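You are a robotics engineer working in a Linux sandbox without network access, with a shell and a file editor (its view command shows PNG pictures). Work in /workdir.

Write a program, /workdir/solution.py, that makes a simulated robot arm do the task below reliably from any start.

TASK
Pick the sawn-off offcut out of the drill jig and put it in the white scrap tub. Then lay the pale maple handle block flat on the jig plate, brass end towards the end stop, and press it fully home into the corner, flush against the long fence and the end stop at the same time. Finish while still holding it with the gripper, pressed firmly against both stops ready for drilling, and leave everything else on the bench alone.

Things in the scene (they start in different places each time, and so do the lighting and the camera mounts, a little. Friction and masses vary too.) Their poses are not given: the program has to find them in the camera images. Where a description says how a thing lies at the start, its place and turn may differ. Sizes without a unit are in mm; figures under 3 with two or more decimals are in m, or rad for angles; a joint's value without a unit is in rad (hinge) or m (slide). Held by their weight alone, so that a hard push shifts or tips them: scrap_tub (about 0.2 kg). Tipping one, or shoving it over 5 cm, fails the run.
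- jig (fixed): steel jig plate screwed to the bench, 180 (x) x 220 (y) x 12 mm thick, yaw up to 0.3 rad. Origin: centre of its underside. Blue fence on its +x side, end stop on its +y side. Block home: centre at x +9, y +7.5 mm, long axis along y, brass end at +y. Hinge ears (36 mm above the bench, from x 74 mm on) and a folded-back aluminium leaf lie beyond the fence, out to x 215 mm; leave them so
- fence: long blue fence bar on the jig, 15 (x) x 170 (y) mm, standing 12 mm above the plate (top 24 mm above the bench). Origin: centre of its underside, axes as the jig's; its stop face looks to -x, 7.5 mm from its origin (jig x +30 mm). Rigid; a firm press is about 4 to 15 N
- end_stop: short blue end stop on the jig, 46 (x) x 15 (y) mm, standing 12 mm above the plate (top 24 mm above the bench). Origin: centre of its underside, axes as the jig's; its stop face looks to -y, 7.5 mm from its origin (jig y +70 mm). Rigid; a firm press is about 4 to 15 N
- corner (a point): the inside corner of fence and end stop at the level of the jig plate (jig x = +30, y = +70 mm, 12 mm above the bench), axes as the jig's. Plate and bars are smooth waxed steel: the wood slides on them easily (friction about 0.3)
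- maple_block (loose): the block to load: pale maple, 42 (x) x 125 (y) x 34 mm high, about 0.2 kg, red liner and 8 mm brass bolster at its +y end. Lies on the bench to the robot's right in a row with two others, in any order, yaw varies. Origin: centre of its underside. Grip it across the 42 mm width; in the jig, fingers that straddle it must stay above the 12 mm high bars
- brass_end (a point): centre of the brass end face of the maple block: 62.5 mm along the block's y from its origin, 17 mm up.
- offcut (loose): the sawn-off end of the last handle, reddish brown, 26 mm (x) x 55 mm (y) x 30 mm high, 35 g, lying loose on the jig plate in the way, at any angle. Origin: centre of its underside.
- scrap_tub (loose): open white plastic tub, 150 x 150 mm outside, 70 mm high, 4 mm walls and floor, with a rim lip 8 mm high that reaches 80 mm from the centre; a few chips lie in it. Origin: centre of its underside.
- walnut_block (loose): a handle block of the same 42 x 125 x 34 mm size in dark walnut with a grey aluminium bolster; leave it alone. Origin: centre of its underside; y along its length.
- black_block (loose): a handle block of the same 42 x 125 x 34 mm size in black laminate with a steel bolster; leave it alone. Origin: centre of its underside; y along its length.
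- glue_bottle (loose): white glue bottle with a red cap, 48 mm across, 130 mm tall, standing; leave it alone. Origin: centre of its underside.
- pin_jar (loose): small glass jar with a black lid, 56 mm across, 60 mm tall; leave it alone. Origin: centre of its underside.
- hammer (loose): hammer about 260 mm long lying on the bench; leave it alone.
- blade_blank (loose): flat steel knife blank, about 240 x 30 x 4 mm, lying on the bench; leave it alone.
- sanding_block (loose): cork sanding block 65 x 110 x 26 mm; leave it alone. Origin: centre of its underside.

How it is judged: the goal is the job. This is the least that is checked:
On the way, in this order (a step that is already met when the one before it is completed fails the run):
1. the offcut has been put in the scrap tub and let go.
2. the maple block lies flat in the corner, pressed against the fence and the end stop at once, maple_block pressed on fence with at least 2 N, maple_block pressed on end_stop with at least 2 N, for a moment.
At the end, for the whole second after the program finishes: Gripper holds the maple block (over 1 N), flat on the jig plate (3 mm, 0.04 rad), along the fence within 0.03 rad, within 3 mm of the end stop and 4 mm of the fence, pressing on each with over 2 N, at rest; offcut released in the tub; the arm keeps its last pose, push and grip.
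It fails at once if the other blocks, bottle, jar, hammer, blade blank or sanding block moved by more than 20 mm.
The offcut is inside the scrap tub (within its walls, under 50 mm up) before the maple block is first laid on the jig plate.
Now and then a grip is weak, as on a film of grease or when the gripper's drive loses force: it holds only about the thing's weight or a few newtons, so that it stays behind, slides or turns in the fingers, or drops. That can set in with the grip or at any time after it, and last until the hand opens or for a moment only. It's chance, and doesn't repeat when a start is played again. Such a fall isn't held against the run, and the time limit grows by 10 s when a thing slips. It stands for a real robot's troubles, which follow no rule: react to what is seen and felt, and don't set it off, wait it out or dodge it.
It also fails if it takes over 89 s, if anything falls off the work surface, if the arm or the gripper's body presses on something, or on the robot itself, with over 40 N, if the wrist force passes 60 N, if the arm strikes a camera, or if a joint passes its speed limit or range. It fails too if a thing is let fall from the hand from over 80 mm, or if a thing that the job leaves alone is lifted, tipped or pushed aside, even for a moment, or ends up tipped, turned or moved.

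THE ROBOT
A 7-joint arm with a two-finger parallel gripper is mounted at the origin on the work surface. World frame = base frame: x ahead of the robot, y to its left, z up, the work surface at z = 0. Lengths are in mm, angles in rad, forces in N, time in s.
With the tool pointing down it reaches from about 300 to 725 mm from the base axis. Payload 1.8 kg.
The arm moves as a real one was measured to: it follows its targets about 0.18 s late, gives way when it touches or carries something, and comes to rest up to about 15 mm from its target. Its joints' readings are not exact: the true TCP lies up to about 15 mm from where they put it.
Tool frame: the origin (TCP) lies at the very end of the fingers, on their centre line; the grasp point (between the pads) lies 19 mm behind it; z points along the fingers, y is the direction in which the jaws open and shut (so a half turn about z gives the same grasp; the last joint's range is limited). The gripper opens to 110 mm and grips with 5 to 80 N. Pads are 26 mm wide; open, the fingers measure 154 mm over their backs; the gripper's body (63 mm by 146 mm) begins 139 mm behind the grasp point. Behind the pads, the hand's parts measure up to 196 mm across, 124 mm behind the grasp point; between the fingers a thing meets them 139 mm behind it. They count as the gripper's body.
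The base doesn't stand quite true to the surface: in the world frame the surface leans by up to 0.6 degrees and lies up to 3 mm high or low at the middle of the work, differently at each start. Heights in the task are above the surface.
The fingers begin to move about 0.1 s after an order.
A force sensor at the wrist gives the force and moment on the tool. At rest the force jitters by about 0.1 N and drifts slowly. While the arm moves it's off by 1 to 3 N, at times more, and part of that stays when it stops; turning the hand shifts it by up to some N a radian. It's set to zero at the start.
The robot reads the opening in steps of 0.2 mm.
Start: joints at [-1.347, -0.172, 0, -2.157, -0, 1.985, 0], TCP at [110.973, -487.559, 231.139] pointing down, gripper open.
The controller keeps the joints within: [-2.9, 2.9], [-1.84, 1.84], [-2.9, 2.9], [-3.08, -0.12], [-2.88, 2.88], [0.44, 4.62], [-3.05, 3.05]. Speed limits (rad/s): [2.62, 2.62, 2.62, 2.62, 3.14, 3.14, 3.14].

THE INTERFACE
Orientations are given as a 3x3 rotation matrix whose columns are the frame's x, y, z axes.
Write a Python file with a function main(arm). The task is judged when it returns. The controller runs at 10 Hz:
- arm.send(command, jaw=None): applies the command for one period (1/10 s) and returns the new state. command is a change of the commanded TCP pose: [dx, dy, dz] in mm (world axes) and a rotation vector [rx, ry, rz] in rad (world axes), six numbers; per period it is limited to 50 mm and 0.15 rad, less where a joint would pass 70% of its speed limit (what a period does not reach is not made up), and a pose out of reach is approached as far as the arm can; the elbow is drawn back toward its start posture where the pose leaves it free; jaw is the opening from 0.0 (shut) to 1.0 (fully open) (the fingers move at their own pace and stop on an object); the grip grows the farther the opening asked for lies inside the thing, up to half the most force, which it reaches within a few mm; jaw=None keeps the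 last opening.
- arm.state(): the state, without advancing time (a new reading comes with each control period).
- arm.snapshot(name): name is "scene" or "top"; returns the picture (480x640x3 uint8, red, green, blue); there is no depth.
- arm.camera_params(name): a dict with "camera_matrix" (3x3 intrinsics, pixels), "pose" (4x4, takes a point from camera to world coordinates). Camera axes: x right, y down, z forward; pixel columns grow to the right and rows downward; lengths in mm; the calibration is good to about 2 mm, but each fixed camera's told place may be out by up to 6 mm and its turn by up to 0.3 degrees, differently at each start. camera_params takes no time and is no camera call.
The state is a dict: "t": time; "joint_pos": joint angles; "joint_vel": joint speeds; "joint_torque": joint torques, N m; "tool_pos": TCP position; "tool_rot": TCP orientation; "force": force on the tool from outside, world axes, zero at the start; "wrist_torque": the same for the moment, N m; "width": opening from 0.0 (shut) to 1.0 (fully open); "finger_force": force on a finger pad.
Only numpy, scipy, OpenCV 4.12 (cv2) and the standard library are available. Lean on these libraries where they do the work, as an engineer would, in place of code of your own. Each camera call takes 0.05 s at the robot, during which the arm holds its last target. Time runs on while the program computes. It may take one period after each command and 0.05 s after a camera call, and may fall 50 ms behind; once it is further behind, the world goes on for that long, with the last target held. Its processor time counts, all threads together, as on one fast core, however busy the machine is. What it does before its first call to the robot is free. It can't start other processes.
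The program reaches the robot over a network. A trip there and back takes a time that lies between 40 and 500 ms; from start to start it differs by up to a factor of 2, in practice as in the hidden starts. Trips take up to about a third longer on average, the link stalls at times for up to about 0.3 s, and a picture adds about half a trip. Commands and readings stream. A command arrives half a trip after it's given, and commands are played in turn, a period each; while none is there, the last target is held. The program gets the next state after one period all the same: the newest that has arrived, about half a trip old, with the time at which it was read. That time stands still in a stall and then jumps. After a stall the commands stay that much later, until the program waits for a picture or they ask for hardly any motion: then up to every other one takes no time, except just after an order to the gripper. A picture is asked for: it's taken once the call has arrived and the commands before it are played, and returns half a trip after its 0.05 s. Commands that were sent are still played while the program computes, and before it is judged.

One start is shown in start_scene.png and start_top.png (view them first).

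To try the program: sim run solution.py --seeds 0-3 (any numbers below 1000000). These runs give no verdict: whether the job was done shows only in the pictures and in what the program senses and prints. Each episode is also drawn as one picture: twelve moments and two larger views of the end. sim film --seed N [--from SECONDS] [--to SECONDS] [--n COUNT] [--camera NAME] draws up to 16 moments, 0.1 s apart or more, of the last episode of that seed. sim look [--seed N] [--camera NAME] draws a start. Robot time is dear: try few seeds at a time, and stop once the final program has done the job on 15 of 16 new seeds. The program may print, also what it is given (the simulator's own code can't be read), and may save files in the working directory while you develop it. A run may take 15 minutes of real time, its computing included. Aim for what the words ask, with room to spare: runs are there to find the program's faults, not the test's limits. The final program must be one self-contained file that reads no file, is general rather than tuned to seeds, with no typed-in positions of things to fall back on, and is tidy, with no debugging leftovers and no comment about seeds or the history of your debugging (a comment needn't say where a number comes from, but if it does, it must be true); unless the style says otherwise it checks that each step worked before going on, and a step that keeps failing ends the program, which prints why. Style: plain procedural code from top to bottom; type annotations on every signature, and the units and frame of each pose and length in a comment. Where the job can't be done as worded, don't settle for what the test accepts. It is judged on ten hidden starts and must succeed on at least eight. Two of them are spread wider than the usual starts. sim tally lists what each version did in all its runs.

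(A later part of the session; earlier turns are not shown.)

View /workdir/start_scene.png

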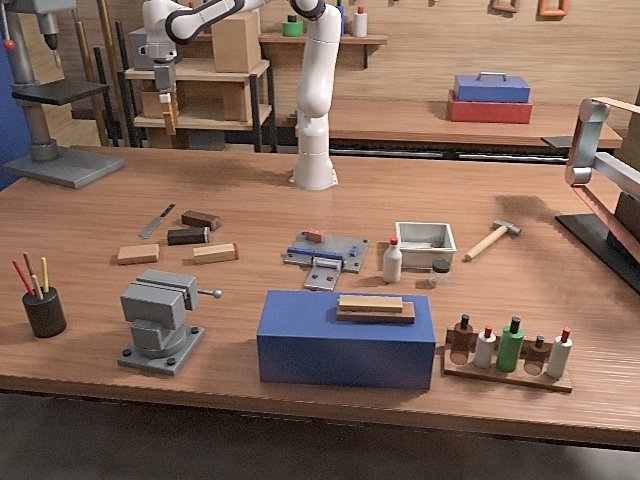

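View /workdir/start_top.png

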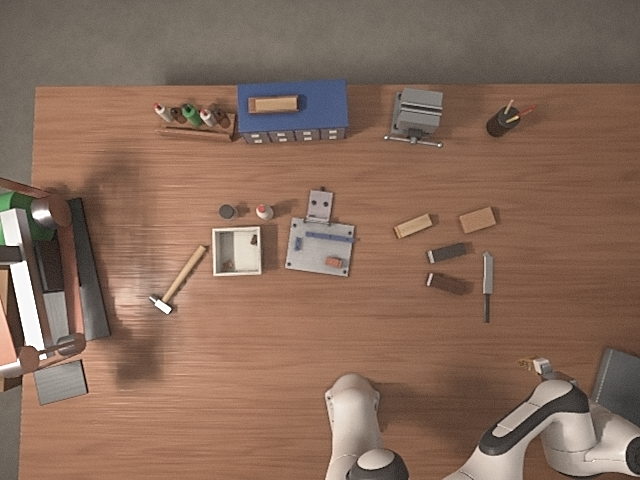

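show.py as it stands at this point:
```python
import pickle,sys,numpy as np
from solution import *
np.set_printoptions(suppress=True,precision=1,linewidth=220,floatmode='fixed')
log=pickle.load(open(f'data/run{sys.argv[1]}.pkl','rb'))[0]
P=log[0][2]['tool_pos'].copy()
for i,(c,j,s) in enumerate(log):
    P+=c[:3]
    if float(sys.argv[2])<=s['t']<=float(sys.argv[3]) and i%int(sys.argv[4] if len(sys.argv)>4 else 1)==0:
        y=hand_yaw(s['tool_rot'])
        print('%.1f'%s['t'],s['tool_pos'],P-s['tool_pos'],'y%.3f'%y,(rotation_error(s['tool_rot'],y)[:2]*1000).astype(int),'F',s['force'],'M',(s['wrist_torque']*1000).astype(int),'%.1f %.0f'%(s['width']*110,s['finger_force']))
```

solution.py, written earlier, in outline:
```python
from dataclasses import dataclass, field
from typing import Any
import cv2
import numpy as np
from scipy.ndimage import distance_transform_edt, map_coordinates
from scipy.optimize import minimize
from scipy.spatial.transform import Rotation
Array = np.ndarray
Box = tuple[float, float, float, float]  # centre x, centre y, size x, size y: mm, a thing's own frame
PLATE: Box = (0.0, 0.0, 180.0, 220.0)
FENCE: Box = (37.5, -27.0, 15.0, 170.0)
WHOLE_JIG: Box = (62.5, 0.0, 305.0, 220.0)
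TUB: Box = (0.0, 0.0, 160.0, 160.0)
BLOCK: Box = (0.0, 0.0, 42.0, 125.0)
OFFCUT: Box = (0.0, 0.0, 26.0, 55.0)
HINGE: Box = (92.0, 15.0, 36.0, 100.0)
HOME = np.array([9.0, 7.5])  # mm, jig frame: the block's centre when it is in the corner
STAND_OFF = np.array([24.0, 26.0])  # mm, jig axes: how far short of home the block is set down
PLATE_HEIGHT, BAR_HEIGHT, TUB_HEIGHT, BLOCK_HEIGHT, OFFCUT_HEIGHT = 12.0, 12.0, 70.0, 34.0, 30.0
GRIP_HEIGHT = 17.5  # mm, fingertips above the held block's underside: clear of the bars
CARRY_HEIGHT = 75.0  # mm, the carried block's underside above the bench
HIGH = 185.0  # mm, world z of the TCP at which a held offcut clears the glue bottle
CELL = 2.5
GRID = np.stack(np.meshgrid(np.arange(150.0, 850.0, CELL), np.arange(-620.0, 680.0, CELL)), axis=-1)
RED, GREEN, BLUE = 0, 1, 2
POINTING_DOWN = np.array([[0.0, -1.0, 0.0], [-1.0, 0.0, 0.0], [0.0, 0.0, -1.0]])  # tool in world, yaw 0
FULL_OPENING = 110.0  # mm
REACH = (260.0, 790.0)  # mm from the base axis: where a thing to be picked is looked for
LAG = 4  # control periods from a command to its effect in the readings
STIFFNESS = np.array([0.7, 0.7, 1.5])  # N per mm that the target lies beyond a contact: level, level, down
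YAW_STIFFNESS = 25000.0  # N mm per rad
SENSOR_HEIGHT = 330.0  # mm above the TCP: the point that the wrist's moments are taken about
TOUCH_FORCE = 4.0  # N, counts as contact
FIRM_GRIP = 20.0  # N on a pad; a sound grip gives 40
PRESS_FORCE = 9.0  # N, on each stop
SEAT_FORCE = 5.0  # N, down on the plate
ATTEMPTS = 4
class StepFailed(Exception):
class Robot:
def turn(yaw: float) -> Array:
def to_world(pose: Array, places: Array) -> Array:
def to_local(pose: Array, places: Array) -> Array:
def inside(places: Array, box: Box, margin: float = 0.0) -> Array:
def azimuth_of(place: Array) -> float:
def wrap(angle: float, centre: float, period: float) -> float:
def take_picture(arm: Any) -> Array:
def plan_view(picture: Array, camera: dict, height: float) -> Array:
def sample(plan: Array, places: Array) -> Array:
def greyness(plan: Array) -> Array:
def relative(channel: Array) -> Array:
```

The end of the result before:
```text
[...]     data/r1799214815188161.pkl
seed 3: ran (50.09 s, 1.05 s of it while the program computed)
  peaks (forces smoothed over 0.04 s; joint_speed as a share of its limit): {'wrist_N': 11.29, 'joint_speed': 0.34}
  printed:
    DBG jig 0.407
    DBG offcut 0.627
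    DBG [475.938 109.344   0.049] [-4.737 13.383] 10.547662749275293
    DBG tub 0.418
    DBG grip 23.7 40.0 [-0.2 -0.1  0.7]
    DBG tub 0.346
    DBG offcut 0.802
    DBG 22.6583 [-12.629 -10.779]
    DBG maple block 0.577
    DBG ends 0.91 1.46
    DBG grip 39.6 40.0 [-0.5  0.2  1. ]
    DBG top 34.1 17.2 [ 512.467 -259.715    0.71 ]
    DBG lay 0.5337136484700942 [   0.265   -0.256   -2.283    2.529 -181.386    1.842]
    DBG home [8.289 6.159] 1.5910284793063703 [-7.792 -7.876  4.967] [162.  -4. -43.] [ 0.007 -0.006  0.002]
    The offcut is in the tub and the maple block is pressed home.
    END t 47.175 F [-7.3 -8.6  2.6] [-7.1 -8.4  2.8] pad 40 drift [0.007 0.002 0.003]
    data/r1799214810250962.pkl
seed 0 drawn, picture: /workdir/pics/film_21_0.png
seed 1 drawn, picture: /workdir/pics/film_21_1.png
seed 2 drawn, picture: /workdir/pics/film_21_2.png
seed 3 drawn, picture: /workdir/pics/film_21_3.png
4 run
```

```bash
cd /workdir; python3 show.py 1 44.5 53 2; python3 show.py 2 31 36 1;python3 show.py 3 41 48 3
cat > ends.py <<'E'
import pickle,sys,cv2,numpy as np
L=[]
for k in sys.argv[1:]:
    log,pics,c,top,sc=pickle.load(open(f'data/run{k}.pkl','rb'))
    cs=pickle.load(open('data/s0.pkl','rb'))['scene_p']
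    q=np.linalg.inv(cs['pose'])@np.r_[log[-1][2]['tool_pos'],1];u=cs['camera_matrix']@q[:3];u=u[:2]/u[2]
    I=cv2.warpAffine(sc[...,::-1],np.array([[4,0,220-4*u[0]],[0,4,190-4*u[1]]]),(460,340),flags=cv2.INTER_CUBIC)
    cv2.putText(I,k,(5,20),0,.7,(0,255,0),2);L.append(I)
while len(L)%4: L.append(L[0]*0)
cv2.imwrite('pics/ends.png',np.vstack([np.hstack(L[i:i+4]) for i in range(0,len(L),4)]))
E
python3 ends.py 0 1 2 3
```

View /workdir/pics/ends.png

```text
44.6 [503.6 173.1  31.4] [10.3 18.6 -3.1] y0.259 [  7 -17] F [-3.4 -3.4  2.6] M [-1115  1225  -319] 39.6 40
44.8 [503.5 175.9  31.4] [10.1 19.0 -3.5] y0.253 [  6 -15] F [-3.2 -4.3  2.8] M [-1304  1394  -350] 39.6 40
45.0 [502.9 178.5  31.4] [ 9.1 18.6 -2.7] y0.251 [  6 -13] F [-5.3 -6.1  6.2] M [-1923  1827  -154] 39.6 40
45.2 [502.8 178.9  31.3] [ 6.3 19.0 -1.1] y0.249 [  7 -13] F [-6.5 -7.6  8.6] M [-2351  2122   -15] 39.6 40
45.4 [502.4 180.5  31.3] [ 5.1 18.8  0.1] y0.248 [  6 -10] F [-6.1 -7.5  8.6] M [-2246  2032    73] 39.6 40
45.6 [501.5 183.3  31.2] [ 3.8 17.6  1.2] y0.249 [ 3 -3] F [-5.0 -6.7  7.2] M [-1938  1773    -8] 39.6 40
45.8 [500.8 185.7  31.1] [ 3.3 17.2  2.0] y0.250 [1 3] F [-4.7 -5.7  5.6] M [-1741  1592   -44] 39.6 40
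46.0 [500.0 188.4  31.0] [ 3.1 17.1  2.3] y0.250 [-1  9] F [-4.2 -5.1  4.5] M [-1502  1391   -77] 39.6 40
46.2 [499.4 190.7  31.0] [ 2.8 17.7  2.5] y0.250 [-1 11] F [-3.3 -4.0  2.8] M [-1199  1240   -93] 39.6 40
46.4 [498.2 195.0  31.1] [ 3.8 17.2  1.8] y0.250 [-2 12] F [-2.9 -1.4  0.1] M [-713  873 -102] 39.6 40
46.6 [497.0 199.2  31.2] [ 4.5 17.4  0.6] y0.250 [-3 13] F [-1.9 -1.7 -1.2] M [-403  581 -110] 39.6 40
46.8 [495.9 203.1  31.2] [ 6.6 18.0 -0.4] y0.250 [-3 14] F [-0.7 -1.1 -1.3] M [-300  397  -79] 39.6 40
47.0 [495.7 203.8  31.2] [ 7.9 21.0 -1.1] y0.249 [-3 15] F [-0.2 -3.3  0.1] M [-1113   141    28] 39.6 40
47.2 [495.7 203.9  31.2] [ 8.6 22.8 -1.4] y0.249 [-3 15] F [-0.7 -5.7  1.6] M [-1896   282    93] 39.6 40
47.4 [495.8 204.0  31.2] [ 8.9 24.1 -1.6] y0.248 [-2 13] F [-1.0 -7.7  2.5] M [-2489   464   145] 39.6 40
47.6 [495.9 204.0  31.2] [13.2 25.9 -1.4] y0.248 [0 7] F [-1.9 -8.6  3.1] M [-2742   525   133] 39.6 40
47.8 [496.0 203.9  31.3] [14.2 26.7 -1.6] y0.248 [2 1] F [-2.0 -9.0  3.4] M [-2900   594   120] 39.6 40
48.0 [496.2 203.8  31.4] [15.1 27.8 -1.5] y0.248 [ 6 -6] F [-3.0 -9.1  4.4] M [-3025  1043   133] 39.6 40
48.2 [496.3 203.8  31.5] [16.8 28.7 -1.0] y0.248 [  8 -12] F [-3.3 -9.5  4.4] M [-3123  1221   142] 39.6 40
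48.4 [496.3 203.8  31.6] [17.1 29.0 -0.9] y0.248 [  9 -13] F [-4.2 -9.9  4.8] M [-3221  1369   132] 39.6 40
48.6 [496.3 203.8  31.6] [18.0 29.7 -0.4] y0.248 [  9 -14] F [ -4.6 -10.0   4.7] M [-3242  1516   127] 39.6 40
48.8 [496.3 203.8  31.6] [18.6 30.1  0.0] y0.248 [  9 -13] F [ -4.5 -10.0   4.8] M [-3239  1520   126] 39.6 40
49.0 [496.3 203.8  31.6] [19.1 30.6  0.4] y0.248 [  9 -13] F [ -4.5 -10.1   4.9] M [-3244  1516   115] 39.6 40
49.2 [496.4 203.8  31.6] [19.1 30.6  0.4] y0.248 [  9 -13] F [ -4.7 -10.2   5.0] M [-3268  1597   118] 39.6 40
49.4 [496.4 203.8  31.6] [19.6 31.1  1.1] y0.248 [  9 -13] F [ -5.4 -10.4   5.3] M [-3356  1833   128] 39.6 40
49.6 [496.4 203.8  31.6] [19.7 31.3  1.8] y0.248 [  9 -13] F [ -5.5 -10.3   5.4] M [-3356  1851   107] 39.6 40
49.8 [496.5 203.9  31.6] [19.0 31.1  2.1] y0.248 [  9 -13] F [ -7.3 -11.1   6.6] M [-3607  2457   143] 39.6 40
50.0 [496.5 203.9  31.6] [17.8 31.0  3.5] y0.248 [  9 -13] F [ -7.5 -11.2   6.7] M [-3647  2556   135] 39.6 40
50.2 [496.6 203.9  31.6] [17.3 30.9  4.2] y0.248 [  9 -13] F [ -8.1 -11.6   7.5] M [-3750  2805   140] 39.6 40
50.4 [496.5 203.9  31.6] [15.8 30.4  5.3] y0.248 [ 8 -9] F [ -7.8 -11.3   7.5] M [-3679  2778   143] 39.6 40
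50.6 [496.5 204.0  31.5] [15.1 30.4  6.5] y0.248 [ 6 -4] F [ -7.0 -11.3   6.9] M [-3607  2622   125] 39.6 40
50.8 [496.4 204.0  31.5] [15.1 30.3  6.9] y0.248 [4 0] F [ -6.8 -10.9   5.6] M [-3537  2474   118] 39.6 40
51.0 [496.3 204.1  31.4] [14.5 30.6  7.5] y0.249 [2 4] F [ -6.6 -10.4   4.9] M [-3447  2359   105] 39.6 40
51.2 [496.3 204.1  31.4] [14.4 31.0  7.9] y0.249 [2 5] F [ -6.3 -10.4   4.6] M [-3443  2326   104] 39.6 40
51.4 [496.3 204.1  31.4] [14.1 31.2  8.1] y0.249 [2 5] F [ -6.3 -10.4   4.4] M [-3438  2299    69] 39.6 40
51.6 [496.3 204.1  31.4] [14.0 31.3  8.4] y0.249 [2 4] F [ -6.5 -10.3   4.3] M [-3436  2292    35] 39.6 40
51.8 [496.3 204.1  31.4] [14.0 31.3  8.3] y0.249 [2 5] F [ -6.3 -10.2   4.1] M [-3427  2274     8] 39.6 40
52.0 [496.3 204.1  31.4] [14.0 31.3  8.3] y0.249 [2 5] F [ -6.4 -10.4   4.1] M [-3419  2287     0] 39.6 40
52.2 [496.3 204.1  31.4] [14.0 31.3  8.3] y0.249 [2 5] F [ -6.3 -10.3   4.1] M [-3436  2277     5] 39.6 40
52.4 [496.3 204.1  31.4] [14.0 31.3  8.3] y0.249 [2 5] F [ -6.3 -10.4   4.2] M [-3445  2269     7] 39.6 40
52.6 [496.3 204.1  31.4] [14.0 31.3  8.3] y0.249 [2 5] F [ -6.3 -10.4   4.1] M [-3448  2272     0] 39.6 40
52.8 [496.3 204.1  31.4] [14.0 31.3  8.3] y0.249 [2 5] F [ -6.3 -10.4   4.1] M [-3458  2273     2] 39.6 40
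31.0 [ 554.1 -216.0   41.7] [-0.5  2.5  4.2] y0.279 [3 7] F [ 0.0 -0.8  0.2] M [-24 -49   6] 0.4 0
31.1 [ 554.1 -216.0   43.0] [-0.6  2.6  2.9] y0.279 [3 8] F [ 0.2 -0.4  0.2] M [-20 -44   0] 17.5 0
31.2 [ 554.1 -216.0   43.1] [-0.5  2.6  2.8] y0.279 [3 8] F [-0.0 -0.3 -0.2] M [ -6 -45   3] 54.7 0
31.3 [ 554.1 -215.9   43.1] [-0.6  2.5  2.8] y0.279 [3 8] F [ 0.0 -0.5  0.1] M [-19 -28   0] 66.0 0
31.4 [ 554.3 -215.4   43.1] [-0.8  1.9  2.8] y0.280 [3 8] F [-0.2 -0.4  0.4] M [-18 -53  -2] 67.7 0
31.5 [ 554.6 -214.8   43.1] [-1.4  2.5  0.6] y0.282 [3 8] F [ 0.2 -0.1 -0.2] M [ -4 -54   2] 67.9 0
31.6 [ 554.7 -214.4   43.1] [-1.9  2.2 -1.6] y0.282 [3 8] F [-0.0 -0.2 -0.2] M [ -2 -40  -3] 67.9 0
31.7 [ 554.8 -214.3   43.1] [-2.2  1.9 -3.8] y0.282 [3 8] F [-0.0 -0.1 -0.0] M [ -2 -38   0] 67.9 0
31.8 [ 554.8 -214.3   43.1] [-2.3  1.7 -6.0] y0.282 [3 8] F [ 0.1 -0.1 -0.0] M [-13 -47  -3] 67.9 0
31.9 [ 554.4 -214.0   43.0] [-2.0  1.4 -8.1] y0.283 [3 7] F [ 0.0 -0.1  0.1] M [-22 -47  -1] 67.9 0
32.0 [ 553.8 -213.3   42.7] [ -1.5   1.2 -10.1] y0.283 [2 4] F [-0.4  0.1 -0.0] M [ -9 -51  -3] 67.9 0
32.1 [ 553.5 -212.9   42.5] [ -1.0   0.6 -12.0] y0.284 [1 3] F [-0.3 -0.3 -0.3] M [-13 -57   2] 67.9 0
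32.2 [ 553.1 -212.7   41.6] [ -0.6   0.0 -13.4] y0.284 [1 2] F [-0.1  0.0  0.1] M [-17 -52   0] 67.9 0
32.3 [ 552.3 -212.3   39.7] [  0.5  -0.7 -13.7] y0.284 [0 0] F [0.2 0.3 0.3] M [-17 -66   5] 67.9 0
32.4 [ 551.2 -211.9   37.4] [  2.1  -1.5 -13.6] y0.284 [-1 -4] F [-0.1 -0.2  0.4] M [-27 -74   3] 67.9 0
32.5 [ 550.6 -211.6   36.0] [  3.6  -1.9 -14.4] y0.284 [-2 -6] F [-0.2 -0.2  0.3] M [-26 -76   5] 67.9 0
32.6 [ 549.1 -211.0   32.9] [  5.9  -2.9 -13.4] y0.284 [ -4 -11] F [-0.1 -0.6  0.2] M [-23 -83   7] 67.9 0
32.7 [ 548.0 -210.5   30.5] [  8.2  -4.1 -13.1] y0.284 [ -5 -14] F [-0.3  0.1  0.0] M [-34 -79  -2] 67.9 0
32.8 [ 547.9 -210.5   28.8] [  9.6  -4.9 -13.0] y0.284 [ -6 -15] F [ 0.2 -0.1 -0.0] M [-23 -85   1] 67.9 0
32.9 [ 548.3 -210.7   27.0] [ 10.1  -5.3 -12.7] y0.284 [ -5 -14] F [-0.7 -0.3 -0.4] M [-35 -92   4] 67.9 0
33.0 [ 549.1 -210.9   24.5] [  9.9  -5.3 -11.6] y0.284 [ -5 -13] F [ 0.0 -0.1  0.3] M [-31 -85   4] 67.9 0
33.1 [ 550.0 -211.3   22.4] [  9.2  -5.0 -10.3] y0.284 [ -4 -11] F [-0.1 -0.1 -0.4] M [-32 -92   1] 67.9 0
33.2 [ 551.1 -211.9   20.4] [ 8.5 -4.7 -9.1] y0.284 [-3 -8] F [ 0.6 -0.4 -0.7] M [-21 -78   6] 67.9 0
33.3 [ 552.4 -212.7   18.4] [ 7.4 -4.2 -7.5] y0.283 [-2 -4] F [-0.2  0.4 -0.4] M [-24 -67   2] 67.9 0
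33.4 [ 553.4 -213.3   16.8] [ 6.4 -3.6 -5.9] y0.283 [-1 -1] F [ 0.1 -0.2 -0.1] M [-25 -74  -2] 67.9 0
33.5 [ 554.0 -213.6   15.5] [ 5.8 -3.2 -4.6] y0.283 [0 0] F [-0.4 -0.3  0.3] M [-23 -67  -1] 67.9 0
33.6 [ 554.3 -213.7   14.6] [ 5.4 -3.1 -3.7] y0.283 [0 0] F [-0.1 -0.1  0.4] M [-11 -58   1] 67.9 0
33.7 [ 554.7 -214.0   14.0] [ 5.0 -2.9 -3.0] y0.282 [0 1] F [-0.3 -0.5  0.3] M [-19 -54   4] 67.9 0
33.8 [ 555.0 -214.1   13.6] [ 4.8 -2.7 -2.7] y0.282 [0 2] F [-0.0 -0.2  0.3] M [-14 -54  -2] 53.8 0
33.9 [ 555.2 -214.4   13.5] [ 4.6 -2.4 -2.6] y0.282 [0 2] F [-0.5 -0.2  1.4] M [ 6 49 -1] 39.6 40
34.0 [ 555.2 -214.4   13.5] [ 4.6 -2.5 -2.6] y0.282 [0 2] F [-0.3 -0.2  1.0] M [  9  54 -12] 39.6 40
34.1 [ 555.2 -214.4   13.5] [ 4.6 -2.5 -2.6] y0.282 [0 2] F [-0.3 -0.2  1.0] M [ 11  61 -23] 39.6 40
34.2 [ 555.2 -214.4   13.5] [ 4.6 -2.5 -0.5] y0.282 [0 2] F [-0.2 -0.2  0.8] M [ 16  44 -16] 39.6 40
34.3 [ 555.2 -214.4   13.5] [ 4.6 -2.5  5.3] y0.282 [1 2] F [-0.2 -0.2  0.9] M [ 20  38 -22] 39.6 40
34.4 [ 555.2 -214.4   13.5] [ 4.6 -2.5 14.4] y0.282 [1 2] F [-0.4 -0.2  0.8] M [ 14  36 -18] 39.6 40
34.5 [ 555.2 -214.4   13.5] [ 4.6 -2.5 26.0] y0.282 [1 2] F [-0.1 -0.3  0.7] M [ 11  26 -18] 39.6 40
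34.6 [ 555.4 -214.4   13.7] [ 4.4 -2.4 38.5] y0.282 [1 3] F [-0.4 -0.2 -2.2] M [  6 -21  -1] 39.6 40
34.7 [ 556.3 -214.7   14.9] [ 3.5 -2.1 50.1] y0.283 [1 3] F [-0.4 -0.7 -3.0] M [  3 -30   2] 39.6 40
34.8 [ 557.7 -215.2   18.4] [ 2.1 -1.6 58.0] y0.283 [1 2] F [ 0.5 -0.2 -2.6] M [ -7 -62   3] 39.6 40
34.9 [ 559.3 -216.0   27.4] [ 0.5 -0.9 58.2] y0.283 [1 1] F [-0.7  0.4 -3.1] M [-12 -76   0] 39.6 40
35.0 [ 560.5 -216.6   39.7] [-0.7 -0.2 51.8] y0.283 [2 1] F [-0.7  0.0 -3.8] M [-21 -79  -1] 39.6 40
35.1 [ 561.2 -217.1   52.7] [-1.4  0.2 40.8] y0.283 [3 2] F [-0.4 -0.7 -3.1] M [-17 -88  -3] 39.6 40
35.2 [ 561.5 -217.3   67.4] [-1.7  0.5 26.1] y0.283 [4 3] F [ 1.0 -1.5 -1.4] M [-14 -65   7] 39.6 40
35.3 [ 561.3 -217.3   78.1] [-1.5  0.5 15.3] y0.283 [4 4] F [ 0.1 -0.4 -1.1] M [ -5 -56   5] 39.6 40
35.4 [ 560.8 -217.2   84.9] [-1.0  0.3  8.6] y0.283 [5 5] F [-0.9  0.6 -0.9] M [  3 -47   5] 39.6 40
35.5 [ 560.4 -217.0   87.3] [-0.7  0.2  6.2] y0.283 [5 5] F [-0.3  0.2 -1.4] M [ -1 -32   3] 39.6 40
35.6 [ 560.0 -216.9   87.5] [1.2 3.4 6.0] y0.283 [5 3] F [-0.0 -0.2 -2.0] M [  3 -37   0] 39.6 40
35.7 [ 559.8 -216.8   87.4] [ 5.3 13.3  6.0] y0.283 [4 3] F [ 0.4 -0.2 -2.0] M [-15 -60   4] 39.6 40
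35.8 [ 559.9 -216.4   87.4] [11.1 28.7  6.0] y0.283 [4 3] F [ 0.3 -0.6 -1.7] M [-53 -26  -2] 39.6 40
35.9 [ 560.7 -214.2   87.4] [17.3 47.6  6.1] y0.283 [4 2] F [ 0.0 -0.5 -2.3] M [-129    4    5] 39.6 40
41.3 [493.5  93.9  29.1] [13.4  6.3 -3.3] y0.046 [  3 -16] F [-5.3 -1.4  4.9] M [-205 1559   21] 39.6 40
41.6 [493.5  94.0  29.1] [12.7 10.8 -2.5] y0.047 [  6 -15] F [-4.5 -3.2  4.9] M [-883 1385  -94] 39.6 40
41.9 [493.3  98.7  29.2] [13.9 11.2 -2.9] y0.048 [  6 -13] F [-4.1 -3.3  2.1] M [-577 1216  -99] 39.6 40
42.2 [493.2 103.0  29.2] [13.2 11.8 -2.7] y0.047 [  6 -11] F [-4.7 -3.2  2.5] M [-739 1564  -56] 39.6 40
42.5 [493.0 106.8  29.2] [12.5 12.7 -2.9] y0.047 [ 5 -9] F [-5.7 -3.6  3.5] M [-870 1764  -23] 39.6 40
42.8 [492.9 110.0  29.1] [10.7 13.4 -1.2] y0.047 [ 5 -7] F [-6.2 -4.5  6.4] M [-1185  2106     4] 39.6 40
43.1 [492.7 113.6  29.0] [ 9.4 13.6 -0.2] y0.047 [ 4 -4] F [-7.0 -4.2  6.6] M [-1218  2119   -10] 39.6 40
43.4 [492.5 117.1  29.0] [ 8.0 13.9  1.8] y0.047 [3 0] F [-6.6 -4.4  5.9] M [-1145  1941   -42] 39.6 40
43.7 [492.3 121.8  29.0] [ 7.3 13.9  2.1] y0.047 [2 3] F [-4.8 -3.9  4.0] M [-875 1610  -57] 39.6 40
44.0 [492.1 123.8  28.9] [ 7.2 15.2  2.6] y0.047 [2 5] F [-4.7 -5.4  4.3] M [-1565  1437    28] 39.6 40
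44.3 [492.1 123.9  28.9] [ 7.0 17.3  3.2] y0.047 [2 5] F [-4.4 -6.7  4.3] M [-2036  1332    66] 39.6 40
44.6 [492.1 123.9  28.9] [12.1 19.1  3.6] y0.047 [2 5] F [-4.3 -7.3  4.1] M [-2258  1267    13] 39.6 40
44.9 [492.1 123.9  28.9] [14.1 21.1  4.2] y0.047 [3 5] F [-4.2 -7.2  4.2] M [-2208  1297    -5] 39.6 40
45.2 [492.2 123.9  29.0] [17.4 22.5  4.5] y0.047 [3 5] F [-4.7 -7.7  3.1] M [-2381  1471   -13] 39.6 40
45.5 [492.3 124.0  29.1] [19.5 24.1  3.8] y0.047 [3 5] F [-4.7 -7.5  0.6] M [-2344  1434   -29] 39.6 40
45.8 [492.4 124.0  29.2] [22.1 25.4  2.9] y0.047 [4 2] F [-5.6 -8.0  1.3] M [-2491  1699   -44] 39.6 40
46.1 [492.5 123.9  29.4] [23.2 26.7  2.8] y0.047 [ 6 -5] F [-6.7 -8.2  2.4] M [-2544  2081   -13] 39.6 40
46.4 [492.5 123.8  29.4] [24.0 27.4  2.6] y0.047 [ 7 -6] F [-7.0 -8.6  2.5] M [-2605  2200   -21] 39.6 40
46.7 [492.5 123.8  29.4] [24.6 28.0  2.7] y0.047 [ 7 -6] F [-7.2 -8.6  2.6] M [-2584  2251   -29] 39.6 40
47.0 [492.5 123.8  29.4] [24.7 28.0  2.7] y0.047 [ 7 -6] F [-7.1 -8.5  2.7] M [-2563  2249   -32] 39.6 40
47.3 [492.5 123.8  29.4] [24.6 28.0  2.7] y0.047 [ 7 -6] F [-7.1 -8.5  2.7] M [-2552  2264   -47] 39.6 40
47.6 [492.5 123.8  29.4] [24.6 28.0  2.7] y0.047 [ 7 -6] F [-7.2 -8.5  2.6] M [-2542  2267   -50] 39.6 40
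47.9 [492.5 123.8  29.4] [24.6 28.0  2.7] y0.047 [ 7 -6] F [-7.1 -8.5  2.7] M [-2537  2273   -49] 39.6 40
```

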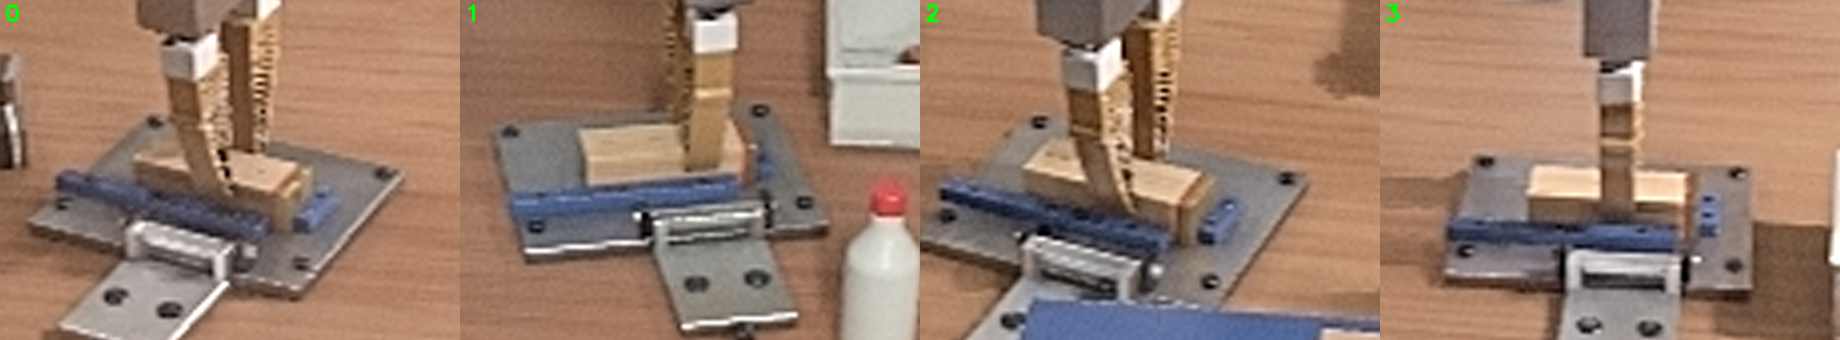

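```bash
cd /workdir; sim film --seed 1 --from 31 --to 47 --n 12 --camera scene; cat > ov.py <<'E'
import pickle,sys,cv2,numpy as np
from solution import *
L=[]
for k in sys.argv[1:]:
    log,pics,c,top,sc=pickle.load(open(f'data/run{k}.pkl','rb'))
    cs=pickle.load(open(f'data/s{k}.pkl','rb'))['scene_p']
    j=find_jig(np.mean(pics[:2],0).astype(np.float32),c)
    M=cs['camera_matrix']@np.linalg.inv(cs['pose'])[:3]
    pr=lambda P:(lambda u:u[:,:2]/u[:,2:])(np.c_[P,np.ones(len(P))]@M.T)
    s=log[-1][2];u=pr(s['tool_pos'][None])[0];A=np.array([[7,0,420-7*u[0]],[0,7,330-7*u[1]]])
    I=cv2.warpAffine(sc[...,::-1],A,(880,560),flags=cv2.INTER_CUBIC)
    def poly(P,col): cv2.polylines(I,[(np.c_[pr(P),np.ones(len(P))]@A.T).astype(np.int32)],True,col,1,cv2.LINE_AA)
    for b,z in ((PLATE,12),(FENCE,24),((9,7.5,42,125),46)):
        poly(np.c_[to_world(j,np.array(b[:2])+np.array([[1,1],[1,-1],[-1,-1],[-1,1]])*b[2:]/2),np.full(4,z)],(0,255,0))
    poly(s['tool_pos']+np.array([[13,-20,0],[-13,-20,0],[-13,-20,-100],[13,-20,-100]])@s['tool_rot'].T,(0,0,255))
    L.append(I)
cv2.imwrite('pics/ends.png',np.vstack([np.hstack(L[i:i+2]) for i in range(0,len(L),2)]))
E
python3 ov.py 0 1 2 3 >/dev/null; python3 show.py 1 41 45 2
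```

View /workdir/pics/ends.png

```text
picture: /workdir/pics/part_0_1.png
41.0 [471.2 162.5  31.1] [10.1  4.6 -4.2] y0.268 [-3  1] F [-0.2  0.2  0.9] M [ 35 110  20] 39.6 40
41.2 [471.7 162.6  31.1] [ 9.5  4.3 -5.5] y0.268 [-3  2] F [-0.4 -0.2  1.4] M [ 54 179  13] 39.6 40
41.4 [473.1 162.8  31.0] [ 8.6  3.8 -6.7] y0.268 [-3  3] F [-1.2 -0.2  2.7] M [ 40 226   8] 39.6 40
41.6 [474.5 163.2  31.0] [11.5  6.3 -5.0] y0.268 [-3  4] F [-1.1 -0.2  3.0] M [ 35 287   9] 39.6 40
41.8 [475.0 163.2  31.0] [15.1  6.4 -5.6] y0.268 [-2  4] F [-1.5 -0.5  3.6] M [  0 316  -1] 39.6 40
42.0 [477.8 164.6  30.9] [14.7  6.0 -5.5] y0.269 [-3  6] F [-1.4 -0.2  2.6] M [-60 239   2] 39.6 40
42.2 [483.0 166.6  30.9] [13.8  4.9 -5.2] y0.269 [-4  9] F [-1.7 -0.4  4.3] M [ -3 535  12] 39.6 40
42.4 [486.5 167.7  30.9] [13.9  3.8 -5.0] y0.269 [-5 10] F [-1.4 -0.3  3.6] M [-42 519  12] 39.6 40
42.6 [490.0 168.9  30.9] [14.0  3.7 -4.9] y0.269 [-4  7] F [-1.0 -0.5  3.0] M [ 10 354   0] 39.6 40
42.8 [494.5 169.9  30.9] [13.7  3.2 -4.9] y0.268 [-3  5] F [-0.8 -0.0  2.8] M [ 52 275   6] 39.6 40
43.0 [498.4 170.7  30.9] [13.2  3.1 -5.0] y0.267 [-2  2] F [-1.2 -0.8  2.9] M [ -2 266  -5] 39.6 40
43.2 [502.3 171.6  30.9] [12.5  3.0 -5.1] y0.266 [-1  0] F [-1.9  0.1  2.6] M [ 25 273   0] 39.6 40
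43.4 [502.7 171.6  31.1] [15.0  3.4 -5.0] y0.266 [ 1 -7] F [-3.2 -0.5  4.2] M [ -50  919 -157] 39.6 40
43.6 [503.0 171.6  31.3] [16.9  4.1 -4.6] y0.266 [  4 -14] F [-3.8 -0.6  4.6] M [-115 1289 -223] 39.6 40
43.8 [503.1 171.5  31.4] [18.8  4.6 -4.5] y0.266 [  5 -18] F [-4.7 -0.7  4.8] M [-118 1601 -264] 39.6 40
44.0 [503.2 171.5  31.4] [14.3  9.0 -3.8] y0.266 [  6 -20] F [-5.4 -1.0  5.2] M [-186 1801 -287] 39.6 40
44.2 [503.3 171.5  31.4] [12.8 13.4 -3.3] y0.266 [  6 -20] F [-5.5 -1.2  5.3] M [-218 1871 -310] 39.6 40
44.4 [503.2 171.7  31.4] [12.3 17.3 -2.9] y0.265 [  7 -19] F [-3.9 -2.8  4.1] M [-803 1263 -205] 39.6 40
44.6 [503.6 173.1  31.4] [10.3 18.6 -3.1] y0.259 [  7 -17] F [-3.4 -3.4  2.6] M [-1115  1225  -319] 39.6 40
44.8 [503.5 175.9  31.4] [10.1 19.0 -3.5] y0.253 [  6 -15] F [-3.2 -4.3  2.8] M [-1304  1394  -350] 39.6 40
```

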